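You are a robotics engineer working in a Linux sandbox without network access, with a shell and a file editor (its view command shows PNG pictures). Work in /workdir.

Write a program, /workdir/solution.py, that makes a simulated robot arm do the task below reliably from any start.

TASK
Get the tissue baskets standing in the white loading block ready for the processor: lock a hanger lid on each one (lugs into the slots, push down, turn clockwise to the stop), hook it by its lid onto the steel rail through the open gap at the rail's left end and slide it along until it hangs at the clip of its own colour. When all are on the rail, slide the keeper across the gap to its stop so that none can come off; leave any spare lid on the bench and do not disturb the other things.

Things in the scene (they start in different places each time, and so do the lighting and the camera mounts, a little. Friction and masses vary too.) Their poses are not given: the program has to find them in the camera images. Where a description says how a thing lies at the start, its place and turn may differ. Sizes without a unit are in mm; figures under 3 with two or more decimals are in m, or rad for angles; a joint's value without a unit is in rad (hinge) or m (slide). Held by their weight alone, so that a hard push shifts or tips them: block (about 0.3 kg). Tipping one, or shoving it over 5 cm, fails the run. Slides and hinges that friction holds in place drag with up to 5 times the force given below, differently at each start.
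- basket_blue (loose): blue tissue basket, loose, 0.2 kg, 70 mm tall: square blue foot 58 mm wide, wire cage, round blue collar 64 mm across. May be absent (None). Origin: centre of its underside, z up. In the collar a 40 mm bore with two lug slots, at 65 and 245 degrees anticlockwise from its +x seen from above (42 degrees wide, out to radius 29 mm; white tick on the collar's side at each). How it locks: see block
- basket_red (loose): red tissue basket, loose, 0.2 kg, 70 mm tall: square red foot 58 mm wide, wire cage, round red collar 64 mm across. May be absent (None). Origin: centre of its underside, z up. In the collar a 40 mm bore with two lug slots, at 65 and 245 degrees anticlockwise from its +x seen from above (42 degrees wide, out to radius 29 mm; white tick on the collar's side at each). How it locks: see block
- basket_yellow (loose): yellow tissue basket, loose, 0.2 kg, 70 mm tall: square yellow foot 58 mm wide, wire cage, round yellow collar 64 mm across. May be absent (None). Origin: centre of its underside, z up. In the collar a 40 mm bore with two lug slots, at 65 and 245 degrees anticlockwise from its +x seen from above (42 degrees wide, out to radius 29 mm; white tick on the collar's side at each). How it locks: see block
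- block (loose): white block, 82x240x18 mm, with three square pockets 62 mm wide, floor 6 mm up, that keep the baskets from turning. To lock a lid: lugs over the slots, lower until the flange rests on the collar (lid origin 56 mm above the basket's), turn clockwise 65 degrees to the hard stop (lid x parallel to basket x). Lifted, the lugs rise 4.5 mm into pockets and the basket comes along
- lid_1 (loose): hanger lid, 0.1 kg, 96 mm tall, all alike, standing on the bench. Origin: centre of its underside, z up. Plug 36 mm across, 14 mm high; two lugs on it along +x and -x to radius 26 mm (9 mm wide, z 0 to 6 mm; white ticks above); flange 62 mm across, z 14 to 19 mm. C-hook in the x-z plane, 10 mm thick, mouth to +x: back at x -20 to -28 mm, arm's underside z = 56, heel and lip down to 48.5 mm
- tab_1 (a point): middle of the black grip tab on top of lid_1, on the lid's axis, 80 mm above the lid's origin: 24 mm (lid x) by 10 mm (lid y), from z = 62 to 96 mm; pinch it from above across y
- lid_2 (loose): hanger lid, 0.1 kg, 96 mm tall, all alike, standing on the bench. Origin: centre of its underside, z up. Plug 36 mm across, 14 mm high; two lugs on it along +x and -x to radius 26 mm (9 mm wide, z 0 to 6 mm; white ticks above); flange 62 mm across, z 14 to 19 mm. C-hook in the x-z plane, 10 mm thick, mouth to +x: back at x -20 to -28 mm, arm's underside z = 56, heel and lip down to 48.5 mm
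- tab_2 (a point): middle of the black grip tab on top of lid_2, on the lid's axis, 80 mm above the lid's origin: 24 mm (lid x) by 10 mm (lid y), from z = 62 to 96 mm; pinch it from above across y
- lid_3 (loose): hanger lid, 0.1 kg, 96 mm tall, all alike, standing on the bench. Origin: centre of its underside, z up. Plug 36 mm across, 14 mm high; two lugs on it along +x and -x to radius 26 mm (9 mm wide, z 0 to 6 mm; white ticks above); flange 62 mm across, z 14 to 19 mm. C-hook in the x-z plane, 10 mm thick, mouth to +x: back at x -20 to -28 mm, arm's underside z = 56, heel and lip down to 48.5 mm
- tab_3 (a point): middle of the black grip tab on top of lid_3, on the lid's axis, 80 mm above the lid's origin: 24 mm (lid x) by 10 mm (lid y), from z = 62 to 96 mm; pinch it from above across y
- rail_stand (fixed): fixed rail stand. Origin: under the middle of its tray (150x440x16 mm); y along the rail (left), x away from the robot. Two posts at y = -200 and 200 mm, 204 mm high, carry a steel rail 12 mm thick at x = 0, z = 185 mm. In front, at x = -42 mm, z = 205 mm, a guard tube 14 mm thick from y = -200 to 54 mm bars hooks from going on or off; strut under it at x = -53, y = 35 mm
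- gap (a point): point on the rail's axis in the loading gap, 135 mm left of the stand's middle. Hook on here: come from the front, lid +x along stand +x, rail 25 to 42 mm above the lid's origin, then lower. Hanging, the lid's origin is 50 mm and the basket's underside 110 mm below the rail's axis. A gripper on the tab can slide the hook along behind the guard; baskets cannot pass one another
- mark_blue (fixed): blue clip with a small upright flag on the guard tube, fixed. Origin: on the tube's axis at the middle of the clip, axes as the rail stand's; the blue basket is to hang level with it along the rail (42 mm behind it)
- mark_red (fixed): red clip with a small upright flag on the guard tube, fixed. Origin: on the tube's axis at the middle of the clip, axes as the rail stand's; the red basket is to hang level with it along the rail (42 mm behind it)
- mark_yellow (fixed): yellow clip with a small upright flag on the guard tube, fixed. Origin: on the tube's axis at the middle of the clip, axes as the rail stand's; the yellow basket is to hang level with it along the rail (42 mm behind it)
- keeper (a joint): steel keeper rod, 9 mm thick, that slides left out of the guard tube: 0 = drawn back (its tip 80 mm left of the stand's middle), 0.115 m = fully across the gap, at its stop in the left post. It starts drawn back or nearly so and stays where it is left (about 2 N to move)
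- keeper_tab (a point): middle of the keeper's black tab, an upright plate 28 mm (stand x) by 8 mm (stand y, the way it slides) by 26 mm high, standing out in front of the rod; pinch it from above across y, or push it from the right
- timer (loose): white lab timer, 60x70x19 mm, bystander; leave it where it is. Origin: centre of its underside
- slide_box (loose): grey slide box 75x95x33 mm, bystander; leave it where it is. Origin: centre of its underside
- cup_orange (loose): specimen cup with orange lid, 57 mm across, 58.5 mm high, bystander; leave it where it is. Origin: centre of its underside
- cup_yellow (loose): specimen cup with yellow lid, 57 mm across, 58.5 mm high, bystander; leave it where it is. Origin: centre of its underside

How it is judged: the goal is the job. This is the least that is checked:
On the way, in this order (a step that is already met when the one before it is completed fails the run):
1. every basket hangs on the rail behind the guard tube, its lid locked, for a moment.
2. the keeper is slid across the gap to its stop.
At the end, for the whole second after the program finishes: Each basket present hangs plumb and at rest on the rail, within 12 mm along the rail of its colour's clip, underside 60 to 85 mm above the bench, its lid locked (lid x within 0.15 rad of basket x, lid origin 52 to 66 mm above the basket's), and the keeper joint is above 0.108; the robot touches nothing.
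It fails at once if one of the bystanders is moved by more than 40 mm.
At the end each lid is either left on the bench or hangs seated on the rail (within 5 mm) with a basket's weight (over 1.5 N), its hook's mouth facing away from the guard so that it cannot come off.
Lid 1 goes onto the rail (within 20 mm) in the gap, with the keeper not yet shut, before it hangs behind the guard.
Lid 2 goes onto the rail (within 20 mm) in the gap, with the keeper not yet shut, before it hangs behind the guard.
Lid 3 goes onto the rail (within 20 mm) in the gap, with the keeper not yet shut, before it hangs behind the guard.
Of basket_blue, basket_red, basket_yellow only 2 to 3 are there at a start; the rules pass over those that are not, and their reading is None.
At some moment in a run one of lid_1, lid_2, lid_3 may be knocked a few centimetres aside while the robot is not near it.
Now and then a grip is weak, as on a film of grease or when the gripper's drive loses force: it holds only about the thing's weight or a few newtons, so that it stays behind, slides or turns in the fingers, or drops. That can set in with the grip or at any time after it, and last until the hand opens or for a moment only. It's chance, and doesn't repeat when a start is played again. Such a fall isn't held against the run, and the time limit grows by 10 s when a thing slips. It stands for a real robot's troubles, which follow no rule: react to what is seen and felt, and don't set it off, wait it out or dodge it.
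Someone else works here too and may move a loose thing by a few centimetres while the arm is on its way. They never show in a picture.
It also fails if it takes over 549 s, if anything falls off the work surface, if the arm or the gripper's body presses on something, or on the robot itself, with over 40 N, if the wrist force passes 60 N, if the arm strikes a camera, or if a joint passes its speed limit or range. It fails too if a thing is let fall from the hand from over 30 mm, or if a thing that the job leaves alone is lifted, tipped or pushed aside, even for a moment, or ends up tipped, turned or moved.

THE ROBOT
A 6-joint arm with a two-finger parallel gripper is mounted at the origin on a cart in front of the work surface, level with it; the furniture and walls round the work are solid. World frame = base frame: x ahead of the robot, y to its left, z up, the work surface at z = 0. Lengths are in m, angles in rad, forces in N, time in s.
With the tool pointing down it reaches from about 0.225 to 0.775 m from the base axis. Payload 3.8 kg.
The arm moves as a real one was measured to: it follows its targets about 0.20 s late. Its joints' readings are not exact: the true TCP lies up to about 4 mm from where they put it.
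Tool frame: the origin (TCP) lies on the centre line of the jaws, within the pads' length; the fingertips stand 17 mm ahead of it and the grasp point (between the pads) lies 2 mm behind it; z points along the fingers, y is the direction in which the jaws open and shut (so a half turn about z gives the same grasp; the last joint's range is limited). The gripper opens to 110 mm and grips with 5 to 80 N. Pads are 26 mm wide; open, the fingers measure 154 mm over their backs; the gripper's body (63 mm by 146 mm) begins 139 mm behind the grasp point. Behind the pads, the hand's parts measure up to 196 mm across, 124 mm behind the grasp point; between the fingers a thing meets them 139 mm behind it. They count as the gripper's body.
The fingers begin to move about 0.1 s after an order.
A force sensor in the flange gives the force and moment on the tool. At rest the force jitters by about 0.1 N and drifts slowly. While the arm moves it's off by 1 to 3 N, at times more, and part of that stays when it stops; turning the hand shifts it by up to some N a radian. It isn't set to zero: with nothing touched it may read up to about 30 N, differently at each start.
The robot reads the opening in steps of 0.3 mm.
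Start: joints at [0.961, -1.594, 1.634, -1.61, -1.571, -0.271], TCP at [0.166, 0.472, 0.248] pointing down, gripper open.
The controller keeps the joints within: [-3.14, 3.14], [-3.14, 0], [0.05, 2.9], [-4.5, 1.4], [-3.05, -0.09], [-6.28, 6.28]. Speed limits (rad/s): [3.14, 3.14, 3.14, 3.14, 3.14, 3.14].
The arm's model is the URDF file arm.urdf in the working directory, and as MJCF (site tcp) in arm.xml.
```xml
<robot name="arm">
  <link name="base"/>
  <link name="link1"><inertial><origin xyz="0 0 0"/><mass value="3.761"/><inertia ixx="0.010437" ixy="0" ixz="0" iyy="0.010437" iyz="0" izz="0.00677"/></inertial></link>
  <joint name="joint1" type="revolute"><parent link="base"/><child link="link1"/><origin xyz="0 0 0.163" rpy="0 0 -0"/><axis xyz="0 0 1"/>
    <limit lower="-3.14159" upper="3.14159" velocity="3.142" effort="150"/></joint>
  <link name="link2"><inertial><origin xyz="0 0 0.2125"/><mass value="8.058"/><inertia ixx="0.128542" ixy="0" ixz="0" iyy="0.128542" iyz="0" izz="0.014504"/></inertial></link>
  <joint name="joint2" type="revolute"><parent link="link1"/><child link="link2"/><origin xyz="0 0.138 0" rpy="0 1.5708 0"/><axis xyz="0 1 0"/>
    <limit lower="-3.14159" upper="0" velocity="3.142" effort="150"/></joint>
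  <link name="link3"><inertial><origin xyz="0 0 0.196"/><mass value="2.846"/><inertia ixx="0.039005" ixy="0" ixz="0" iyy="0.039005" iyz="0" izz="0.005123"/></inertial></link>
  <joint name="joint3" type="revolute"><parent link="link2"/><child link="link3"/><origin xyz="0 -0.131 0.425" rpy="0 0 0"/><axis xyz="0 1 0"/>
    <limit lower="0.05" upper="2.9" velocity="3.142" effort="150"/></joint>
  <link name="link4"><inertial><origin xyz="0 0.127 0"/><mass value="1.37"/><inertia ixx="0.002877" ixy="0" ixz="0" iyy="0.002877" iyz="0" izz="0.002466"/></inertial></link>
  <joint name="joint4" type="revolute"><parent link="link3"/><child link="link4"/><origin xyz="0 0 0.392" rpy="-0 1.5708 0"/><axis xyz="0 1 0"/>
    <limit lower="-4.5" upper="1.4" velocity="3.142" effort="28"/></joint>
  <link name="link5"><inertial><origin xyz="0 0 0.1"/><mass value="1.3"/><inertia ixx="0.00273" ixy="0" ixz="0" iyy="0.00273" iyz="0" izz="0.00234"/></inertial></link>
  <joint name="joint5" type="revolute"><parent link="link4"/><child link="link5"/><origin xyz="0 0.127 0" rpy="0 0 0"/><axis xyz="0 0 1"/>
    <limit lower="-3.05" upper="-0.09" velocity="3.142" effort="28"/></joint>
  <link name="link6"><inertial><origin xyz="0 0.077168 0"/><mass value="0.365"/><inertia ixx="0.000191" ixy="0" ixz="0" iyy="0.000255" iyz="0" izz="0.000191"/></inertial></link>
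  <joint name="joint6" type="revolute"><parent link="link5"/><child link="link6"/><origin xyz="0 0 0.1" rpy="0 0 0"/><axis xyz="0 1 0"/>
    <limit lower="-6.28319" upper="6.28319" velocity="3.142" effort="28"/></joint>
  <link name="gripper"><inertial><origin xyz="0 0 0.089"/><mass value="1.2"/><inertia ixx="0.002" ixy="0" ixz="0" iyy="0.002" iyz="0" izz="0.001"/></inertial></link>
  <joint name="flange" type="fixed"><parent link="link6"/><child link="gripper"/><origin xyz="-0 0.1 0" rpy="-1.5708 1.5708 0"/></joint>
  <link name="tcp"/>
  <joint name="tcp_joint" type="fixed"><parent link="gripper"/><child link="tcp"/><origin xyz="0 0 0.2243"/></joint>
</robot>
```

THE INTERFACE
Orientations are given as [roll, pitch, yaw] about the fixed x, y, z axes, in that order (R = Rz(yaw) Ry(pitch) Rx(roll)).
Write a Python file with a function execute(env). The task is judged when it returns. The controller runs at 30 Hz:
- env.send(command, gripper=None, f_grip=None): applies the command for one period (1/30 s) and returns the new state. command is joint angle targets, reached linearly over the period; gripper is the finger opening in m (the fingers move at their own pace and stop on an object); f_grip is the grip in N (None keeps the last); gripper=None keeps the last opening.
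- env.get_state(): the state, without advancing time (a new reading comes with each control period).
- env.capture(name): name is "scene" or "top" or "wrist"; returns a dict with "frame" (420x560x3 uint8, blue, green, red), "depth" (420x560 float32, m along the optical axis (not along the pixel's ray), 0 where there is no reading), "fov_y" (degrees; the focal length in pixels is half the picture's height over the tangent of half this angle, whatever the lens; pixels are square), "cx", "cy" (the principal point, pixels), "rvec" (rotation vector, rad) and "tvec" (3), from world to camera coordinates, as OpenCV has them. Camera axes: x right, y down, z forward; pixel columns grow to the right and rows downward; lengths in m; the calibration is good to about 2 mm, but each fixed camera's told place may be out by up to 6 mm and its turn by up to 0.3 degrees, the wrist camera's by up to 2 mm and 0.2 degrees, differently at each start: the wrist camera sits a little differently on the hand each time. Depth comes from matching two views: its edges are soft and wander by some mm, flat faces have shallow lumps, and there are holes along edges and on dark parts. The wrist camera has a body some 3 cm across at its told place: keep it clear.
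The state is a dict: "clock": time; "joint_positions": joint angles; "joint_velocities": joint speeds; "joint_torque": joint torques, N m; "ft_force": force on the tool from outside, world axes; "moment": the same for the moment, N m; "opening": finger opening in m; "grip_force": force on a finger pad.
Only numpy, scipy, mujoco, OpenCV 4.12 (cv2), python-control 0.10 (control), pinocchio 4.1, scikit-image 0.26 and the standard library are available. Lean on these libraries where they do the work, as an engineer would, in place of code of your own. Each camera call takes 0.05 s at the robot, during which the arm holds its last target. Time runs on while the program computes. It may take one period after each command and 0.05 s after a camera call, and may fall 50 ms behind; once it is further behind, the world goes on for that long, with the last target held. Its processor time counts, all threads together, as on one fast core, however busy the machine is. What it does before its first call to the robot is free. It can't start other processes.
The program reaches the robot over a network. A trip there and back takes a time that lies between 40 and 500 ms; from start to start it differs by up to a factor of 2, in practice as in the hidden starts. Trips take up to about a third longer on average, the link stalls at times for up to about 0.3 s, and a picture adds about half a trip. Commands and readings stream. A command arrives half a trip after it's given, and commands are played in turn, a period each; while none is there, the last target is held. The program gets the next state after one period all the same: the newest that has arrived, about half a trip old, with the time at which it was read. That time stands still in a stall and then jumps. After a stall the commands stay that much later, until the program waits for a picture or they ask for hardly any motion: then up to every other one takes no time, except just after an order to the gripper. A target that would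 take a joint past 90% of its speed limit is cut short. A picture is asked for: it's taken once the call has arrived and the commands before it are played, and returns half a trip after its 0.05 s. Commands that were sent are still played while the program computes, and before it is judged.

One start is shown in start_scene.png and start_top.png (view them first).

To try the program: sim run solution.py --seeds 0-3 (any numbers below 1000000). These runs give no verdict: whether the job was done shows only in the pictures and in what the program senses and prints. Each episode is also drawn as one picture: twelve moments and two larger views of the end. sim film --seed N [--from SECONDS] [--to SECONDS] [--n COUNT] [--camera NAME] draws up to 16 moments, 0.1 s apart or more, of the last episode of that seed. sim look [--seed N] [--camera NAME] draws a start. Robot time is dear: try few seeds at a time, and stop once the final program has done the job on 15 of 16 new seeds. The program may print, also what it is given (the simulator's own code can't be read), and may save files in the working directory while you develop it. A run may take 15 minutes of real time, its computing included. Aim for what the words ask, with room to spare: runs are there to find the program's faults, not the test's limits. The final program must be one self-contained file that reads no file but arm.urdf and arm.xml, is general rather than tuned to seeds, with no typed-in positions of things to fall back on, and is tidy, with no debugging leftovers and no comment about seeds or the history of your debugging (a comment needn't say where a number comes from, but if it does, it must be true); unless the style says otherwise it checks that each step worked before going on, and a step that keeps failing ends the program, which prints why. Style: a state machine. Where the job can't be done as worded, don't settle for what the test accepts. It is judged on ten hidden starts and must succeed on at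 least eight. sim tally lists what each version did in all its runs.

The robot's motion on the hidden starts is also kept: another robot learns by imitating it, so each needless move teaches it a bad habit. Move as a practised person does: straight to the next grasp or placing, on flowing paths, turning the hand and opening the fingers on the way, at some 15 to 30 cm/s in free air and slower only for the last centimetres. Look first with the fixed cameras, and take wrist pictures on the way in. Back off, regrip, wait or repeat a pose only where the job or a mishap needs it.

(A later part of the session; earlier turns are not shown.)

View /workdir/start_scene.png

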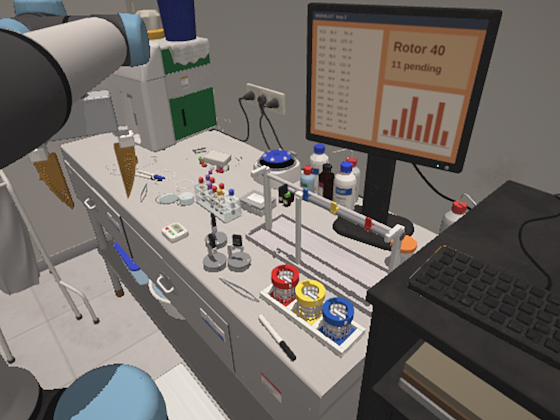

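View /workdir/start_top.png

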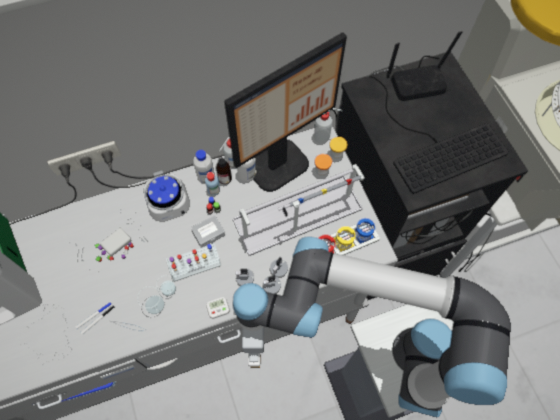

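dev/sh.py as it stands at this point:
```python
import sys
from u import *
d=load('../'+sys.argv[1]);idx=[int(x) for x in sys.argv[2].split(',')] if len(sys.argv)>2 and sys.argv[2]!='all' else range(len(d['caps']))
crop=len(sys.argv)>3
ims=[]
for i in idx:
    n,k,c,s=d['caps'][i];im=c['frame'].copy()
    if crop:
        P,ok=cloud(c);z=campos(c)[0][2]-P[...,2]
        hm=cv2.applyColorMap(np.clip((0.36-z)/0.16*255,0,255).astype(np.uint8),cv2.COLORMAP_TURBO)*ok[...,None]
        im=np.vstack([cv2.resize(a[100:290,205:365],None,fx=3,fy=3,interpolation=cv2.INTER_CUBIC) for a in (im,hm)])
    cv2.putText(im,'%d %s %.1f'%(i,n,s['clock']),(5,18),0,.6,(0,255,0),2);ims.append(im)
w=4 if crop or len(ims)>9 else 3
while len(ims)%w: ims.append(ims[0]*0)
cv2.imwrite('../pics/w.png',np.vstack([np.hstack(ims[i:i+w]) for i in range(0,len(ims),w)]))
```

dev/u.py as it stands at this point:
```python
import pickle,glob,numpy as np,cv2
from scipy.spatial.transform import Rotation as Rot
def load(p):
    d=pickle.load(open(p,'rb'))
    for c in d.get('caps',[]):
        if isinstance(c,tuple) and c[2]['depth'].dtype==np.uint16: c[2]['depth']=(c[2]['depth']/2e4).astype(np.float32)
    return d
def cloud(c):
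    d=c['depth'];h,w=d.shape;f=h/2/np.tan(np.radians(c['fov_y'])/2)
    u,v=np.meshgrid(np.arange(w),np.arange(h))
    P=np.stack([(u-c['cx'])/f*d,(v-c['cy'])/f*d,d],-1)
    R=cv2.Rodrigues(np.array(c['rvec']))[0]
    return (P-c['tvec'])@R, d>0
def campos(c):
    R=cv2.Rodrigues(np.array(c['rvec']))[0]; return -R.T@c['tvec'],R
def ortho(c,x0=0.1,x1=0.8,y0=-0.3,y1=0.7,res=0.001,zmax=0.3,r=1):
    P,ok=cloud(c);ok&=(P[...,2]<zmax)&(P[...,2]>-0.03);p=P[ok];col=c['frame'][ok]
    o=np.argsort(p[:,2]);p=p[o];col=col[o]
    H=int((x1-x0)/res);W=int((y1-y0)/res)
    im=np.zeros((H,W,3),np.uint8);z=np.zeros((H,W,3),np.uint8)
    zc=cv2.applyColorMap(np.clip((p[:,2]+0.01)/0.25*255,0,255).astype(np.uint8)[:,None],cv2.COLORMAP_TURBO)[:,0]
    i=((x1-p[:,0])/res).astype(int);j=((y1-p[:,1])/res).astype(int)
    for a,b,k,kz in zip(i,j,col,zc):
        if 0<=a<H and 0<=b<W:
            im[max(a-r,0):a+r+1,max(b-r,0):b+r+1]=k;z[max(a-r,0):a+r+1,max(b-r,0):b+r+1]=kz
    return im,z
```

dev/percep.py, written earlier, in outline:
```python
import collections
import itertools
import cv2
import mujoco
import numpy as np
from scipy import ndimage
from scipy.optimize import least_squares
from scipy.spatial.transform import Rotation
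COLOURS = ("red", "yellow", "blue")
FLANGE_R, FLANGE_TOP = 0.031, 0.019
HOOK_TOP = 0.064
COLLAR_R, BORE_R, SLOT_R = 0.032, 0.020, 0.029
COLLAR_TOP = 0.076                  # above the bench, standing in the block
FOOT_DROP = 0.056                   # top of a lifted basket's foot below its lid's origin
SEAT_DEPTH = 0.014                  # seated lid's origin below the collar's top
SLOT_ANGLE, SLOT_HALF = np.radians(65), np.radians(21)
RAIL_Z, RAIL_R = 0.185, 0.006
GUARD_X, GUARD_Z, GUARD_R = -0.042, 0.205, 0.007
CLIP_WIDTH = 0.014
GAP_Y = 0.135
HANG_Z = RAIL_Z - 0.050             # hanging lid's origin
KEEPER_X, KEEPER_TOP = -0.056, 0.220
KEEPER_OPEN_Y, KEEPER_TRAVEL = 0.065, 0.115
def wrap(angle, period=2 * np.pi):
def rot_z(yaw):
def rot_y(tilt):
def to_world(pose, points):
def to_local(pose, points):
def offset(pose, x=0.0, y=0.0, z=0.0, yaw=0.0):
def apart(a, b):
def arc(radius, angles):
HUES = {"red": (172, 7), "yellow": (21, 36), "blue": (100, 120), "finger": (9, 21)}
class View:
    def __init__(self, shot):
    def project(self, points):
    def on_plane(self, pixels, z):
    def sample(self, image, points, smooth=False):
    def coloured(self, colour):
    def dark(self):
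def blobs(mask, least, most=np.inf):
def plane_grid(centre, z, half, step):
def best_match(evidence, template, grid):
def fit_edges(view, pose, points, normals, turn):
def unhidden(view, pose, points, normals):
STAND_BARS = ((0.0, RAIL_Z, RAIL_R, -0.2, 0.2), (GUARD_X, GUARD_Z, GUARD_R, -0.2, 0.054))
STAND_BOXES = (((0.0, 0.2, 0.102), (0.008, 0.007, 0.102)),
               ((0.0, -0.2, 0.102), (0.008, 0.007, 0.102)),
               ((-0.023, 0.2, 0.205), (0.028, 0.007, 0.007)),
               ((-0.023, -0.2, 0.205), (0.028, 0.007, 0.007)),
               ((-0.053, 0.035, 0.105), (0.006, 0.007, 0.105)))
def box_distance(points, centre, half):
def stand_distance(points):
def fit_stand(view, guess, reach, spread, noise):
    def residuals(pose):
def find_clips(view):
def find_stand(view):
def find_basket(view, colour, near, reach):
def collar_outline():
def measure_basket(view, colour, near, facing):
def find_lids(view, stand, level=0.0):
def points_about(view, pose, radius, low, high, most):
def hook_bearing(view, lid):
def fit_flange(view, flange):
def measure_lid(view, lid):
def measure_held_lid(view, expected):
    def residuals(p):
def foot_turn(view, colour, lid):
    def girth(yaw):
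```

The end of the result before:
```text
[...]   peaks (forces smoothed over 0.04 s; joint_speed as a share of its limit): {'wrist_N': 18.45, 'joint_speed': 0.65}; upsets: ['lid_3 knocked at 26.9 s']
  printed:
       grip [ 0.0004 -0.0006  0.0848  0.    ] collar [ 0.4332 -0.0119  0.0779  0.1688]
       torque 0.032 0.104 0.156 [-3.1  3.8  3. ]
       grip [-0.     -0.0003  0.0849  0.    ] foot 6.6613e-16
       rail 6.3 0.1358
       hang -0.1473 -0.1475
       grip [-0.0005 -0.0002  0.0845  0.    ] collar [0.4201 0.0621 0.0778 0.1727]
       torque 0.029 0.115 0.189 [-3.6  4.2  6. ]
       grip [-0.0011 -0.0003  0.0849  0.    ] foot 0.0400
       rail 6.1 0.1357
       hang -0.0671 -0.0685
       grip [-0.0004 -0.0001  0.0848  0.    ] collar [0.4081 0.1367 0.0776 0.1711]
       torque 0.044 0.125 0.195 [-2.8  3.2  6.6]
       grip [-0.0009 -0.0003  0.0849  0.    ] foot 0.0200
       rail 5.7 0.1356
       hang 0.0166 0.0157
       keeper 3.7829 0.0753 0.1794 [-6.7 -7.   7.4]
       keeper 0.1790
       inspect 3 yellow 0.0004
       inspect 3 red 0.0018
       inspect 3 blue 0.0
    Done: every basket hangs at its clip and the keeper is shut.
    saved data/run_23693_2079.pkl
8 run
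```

```bash
cd /workdir/dev; python sh.py data/run_23121_2025.pkl 0,1,2,3,4,5; cp ../pics/w.png ../pics/w2.png; python sh.py data/run_23200_2017.pkl 0,2,3,4,6,7,8,9,10; python pl.py data/run_23234_2019.pkl 8 31; cp ../pics/p.png ../pics/p2.png;  python pl.py data/run_23656_2069.pkl 8 66
```

View /workdir/pics/w2.png

View /workdir/pics/w.png

View /workdir/pics/p2.png

View /workdir/pics/p.png

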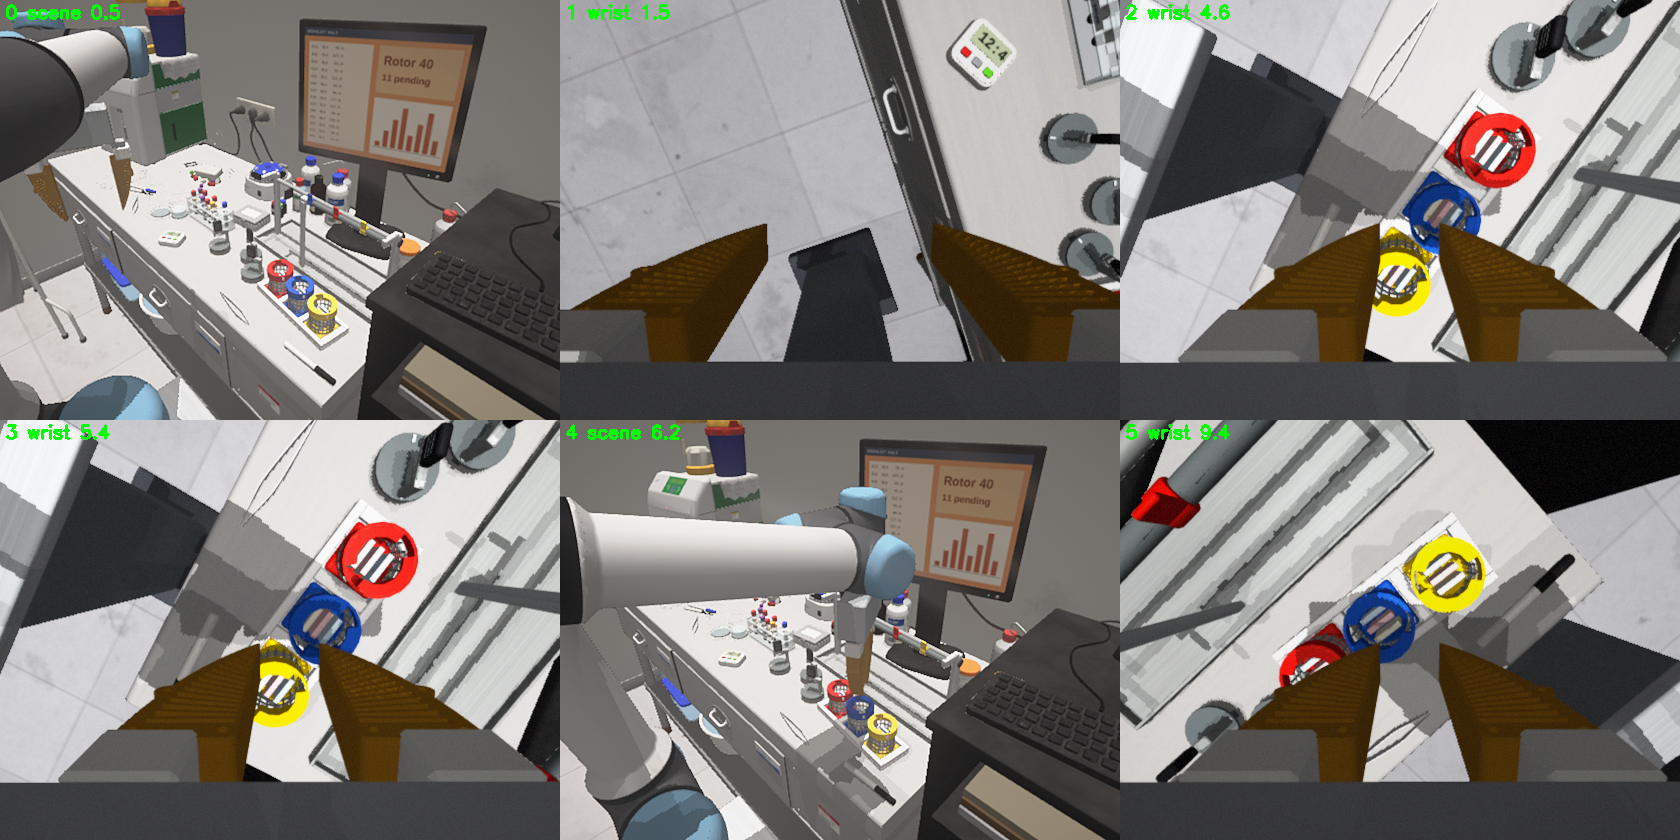

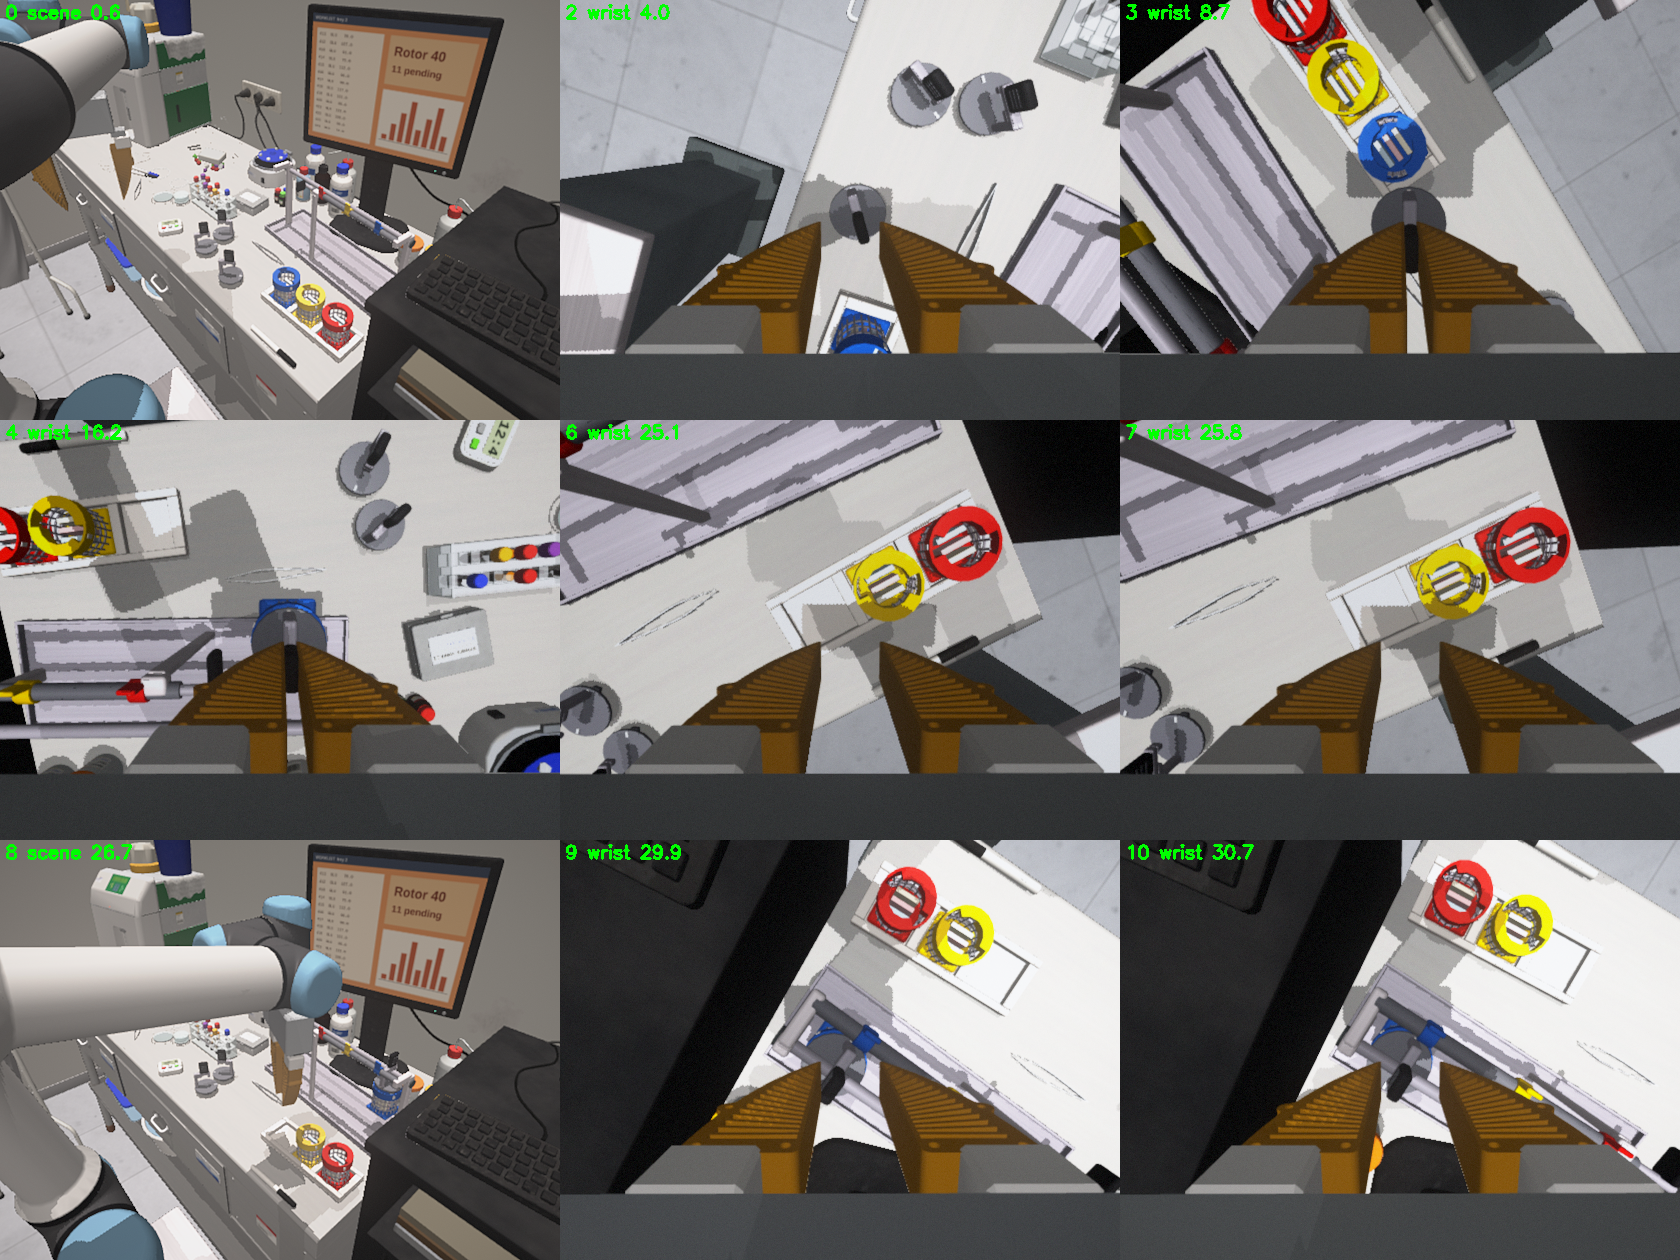

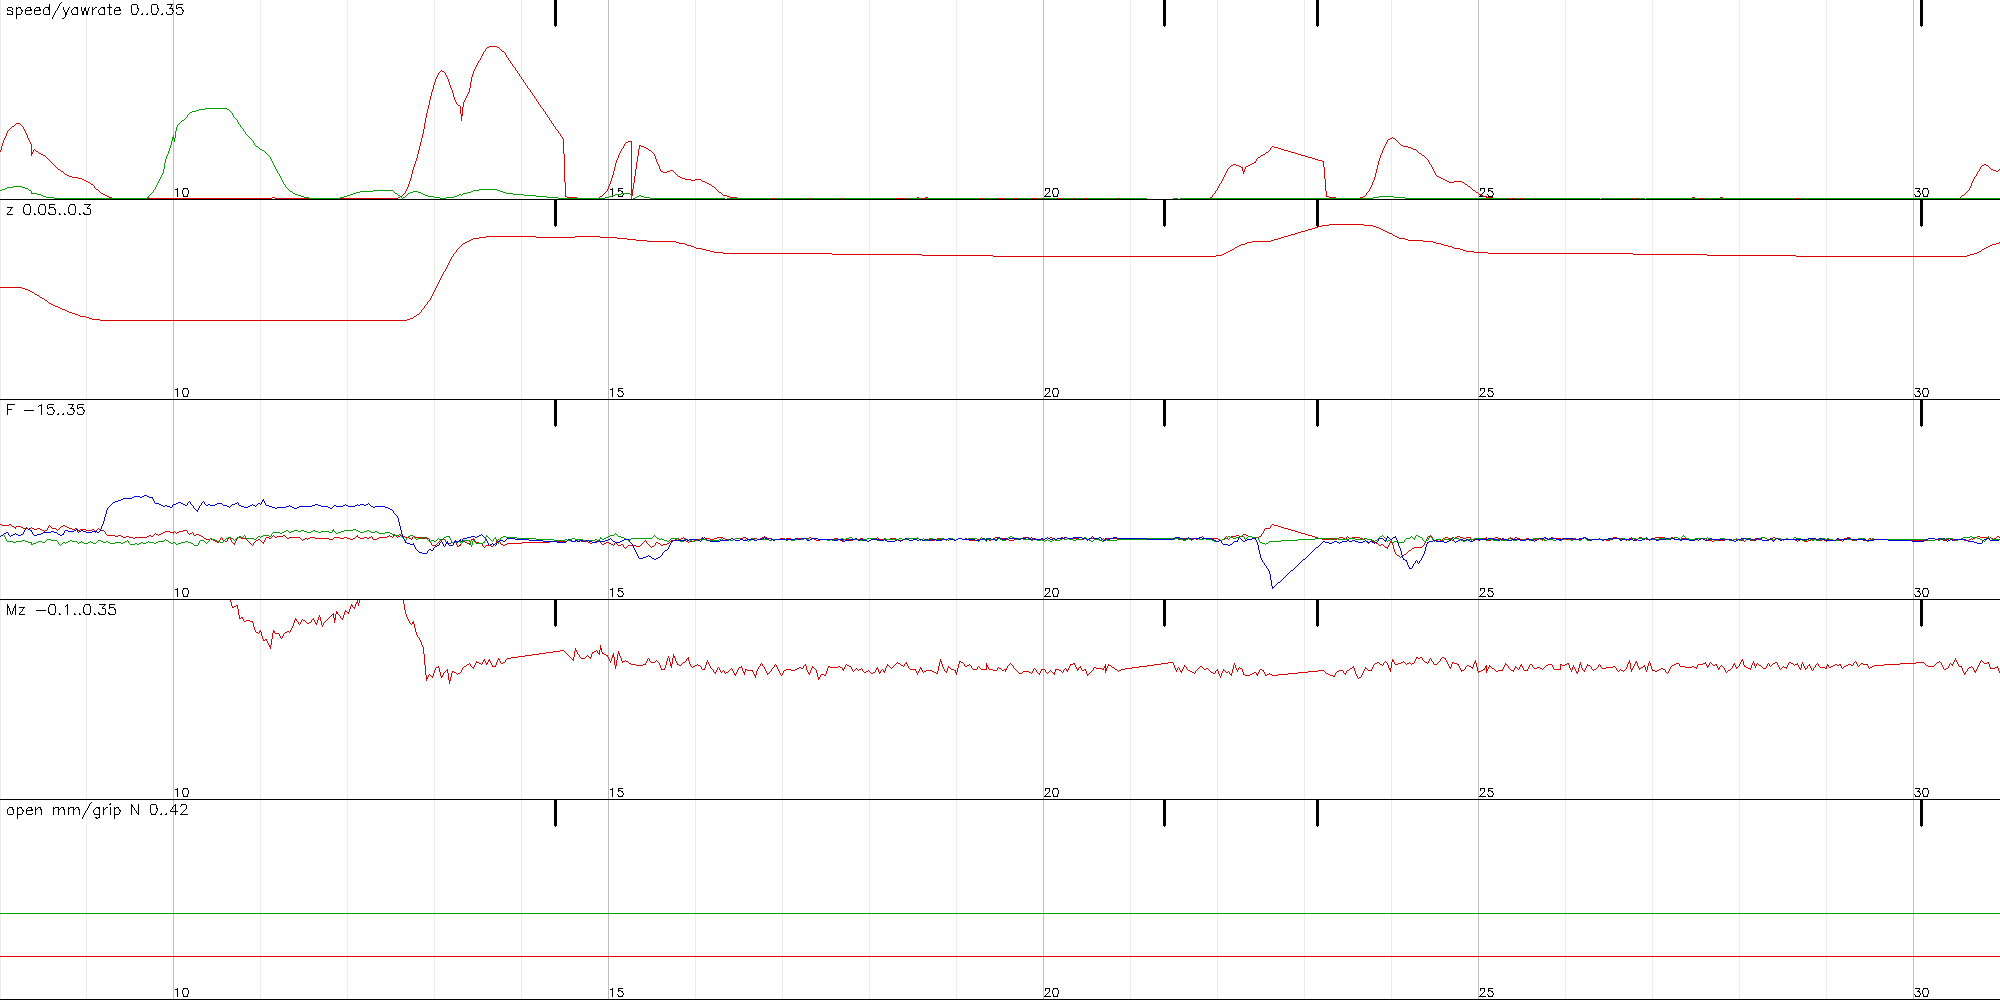

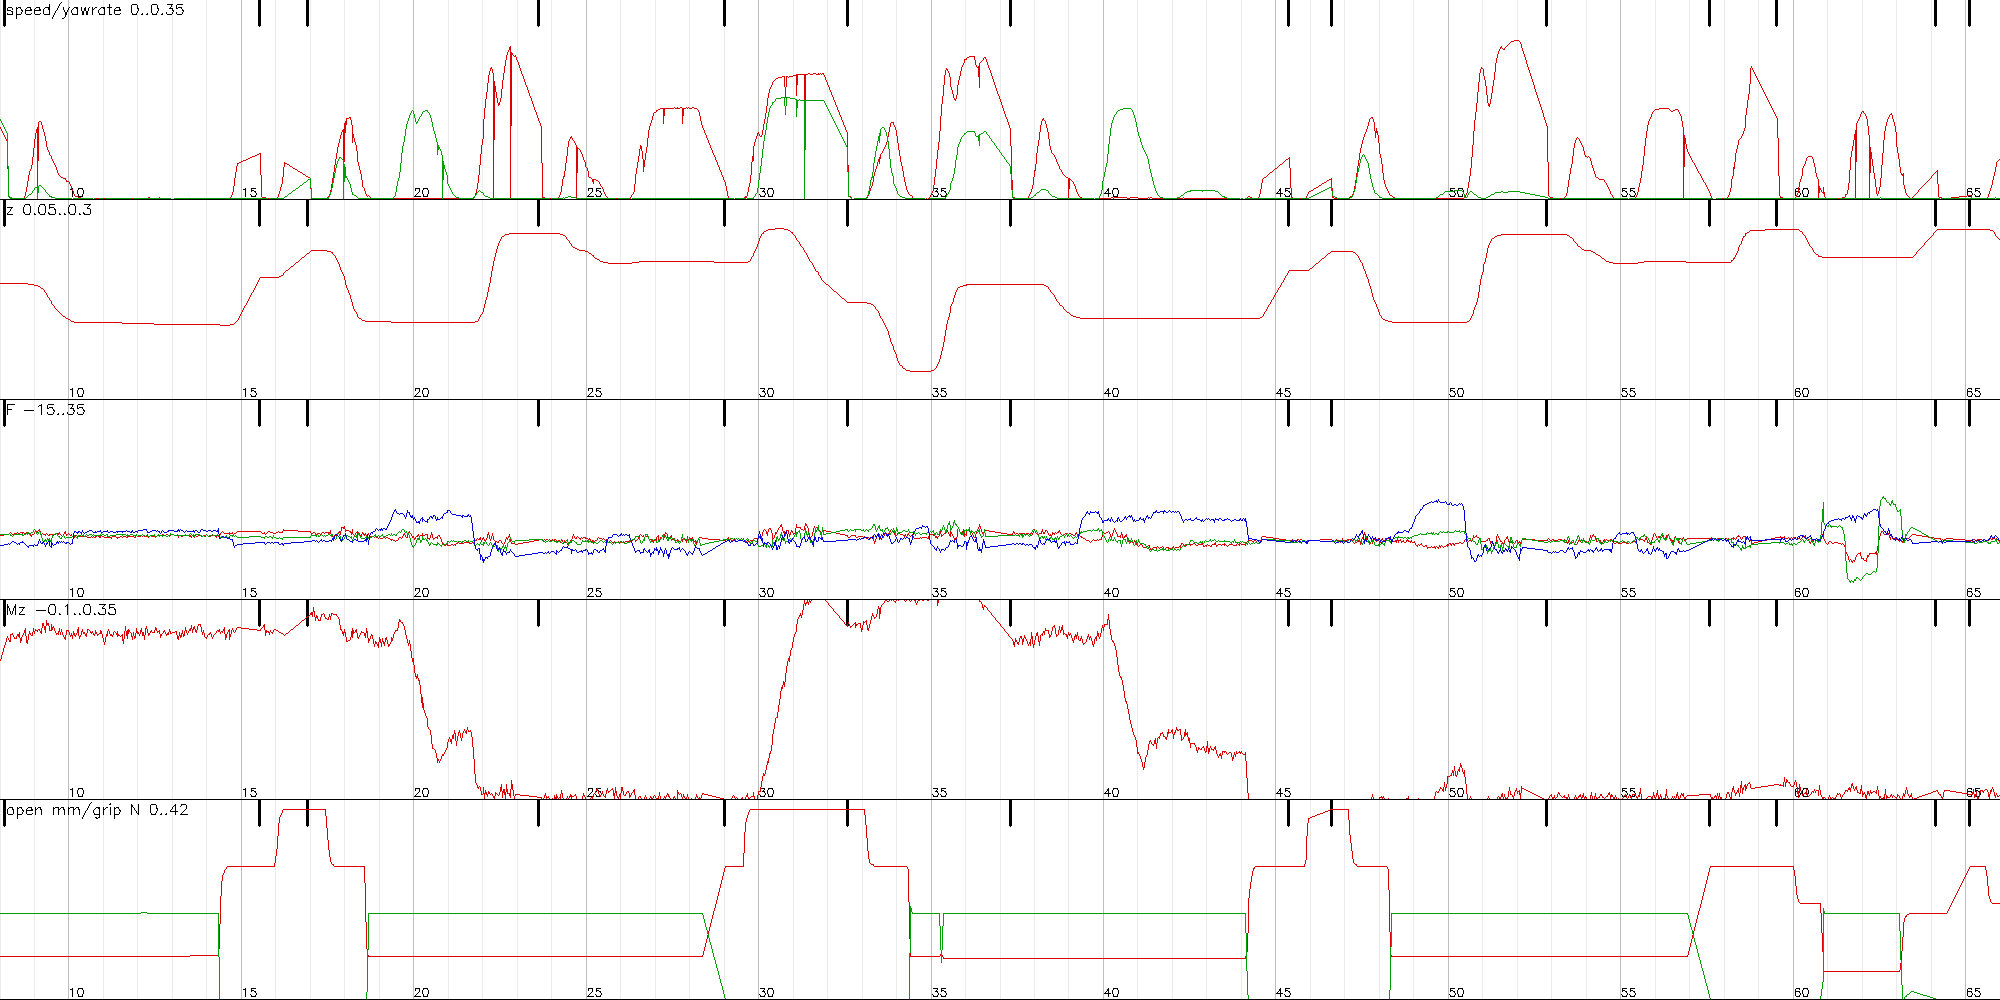

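```bash
cd /workdir/dev; cat > t7.py <<'E'
from u import load,glob
from percep import *
import os
exec(open('motion.py').read());os.chdir('..')
im=np.full((1000,1800,3),255,np.uint8);n=0;crops=[]
for f in sorted(glob.glob('data/run_23*')):
    d=load(f)
    class E:
        def get_state(s):return d['log'][0][3]
    a=Arm(E());H=np.array([a.hand_at(s['joint_positions']) for *_,s in d['log']]);M=np.array([s['moment'][2] for *_,s in d['log']]);O=np.array([s['opening'] for *_,s in d['log']])
    lab,k=ndimage.label((abs(H[:,2]-.151)<.006)&(O<.012))
    for i in range(1,k+1):
        m=lab==i
        if np.ptp(H[m,3])<.9: continue
        y=H[m,3][0];y=H[m,3].max()-H[m,3];mm=M[m]-np.median(M[m][:10]);ox,oy=(n%4)*450+10,(n//4)*250+150;n+=1
        cv2.line(im,(ox,oy),(ox+430,oy),(200,200,200))
        for t in (1.134,1.209): cv2.line(im,(int(ox+t*300),oy-120),(int(ox+t*300),oy+90),(200,200,255))
        cv2.polylines(im,[np.c_[ox+y*300,oy-mm*500].astype(np.int32)],False,(200,0,0));cv2.putText(im,f[9:14],(ox,oy-120),0,.5,0)
    for nme,k,c,s in d['caps']:
        if nme=='wrist' and s['opening']<.012 and a.hand_at(s['joint_positions'])[2]>.24: crops.append(cv2.resize(c['frame'][165:225,240:335],None,fx=4,fy=4,interpolation=cv2.INTER_CUBIC))
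cv2.imwrite('pics/p.png',im);crops=crops[:20]
while len(crops)%5:crops.append(crops[0]*0)
cv2.imwrite('pics/w.png',np.vstack([np.hstack(crops[i:i+5]) for i in range(0,len(crops),5)]))
d=load('data/run_23234_2019.pkl');v=View(d['caps'][0][2]);st,_=find_stand(v);print(st,v.bench);v=View(d['caps'][4][2]);print(v.bench,fit_stand(v,st,0.015,np.array([.01,.01,.01,.02]),0.0012))
E
python t7.py
```

View /workdir/pics/p.png

View /workdir/pics/w.png

```text
[ 0.62156879  0.1794332  -0.00174228 -0.05467398] 0.0015850142808631063
0.0023880056105554104 (array([ 0.61933446,  0.17367201,  0.01337647, -0.07853083]), np.float64(0.6171328671328671))
```

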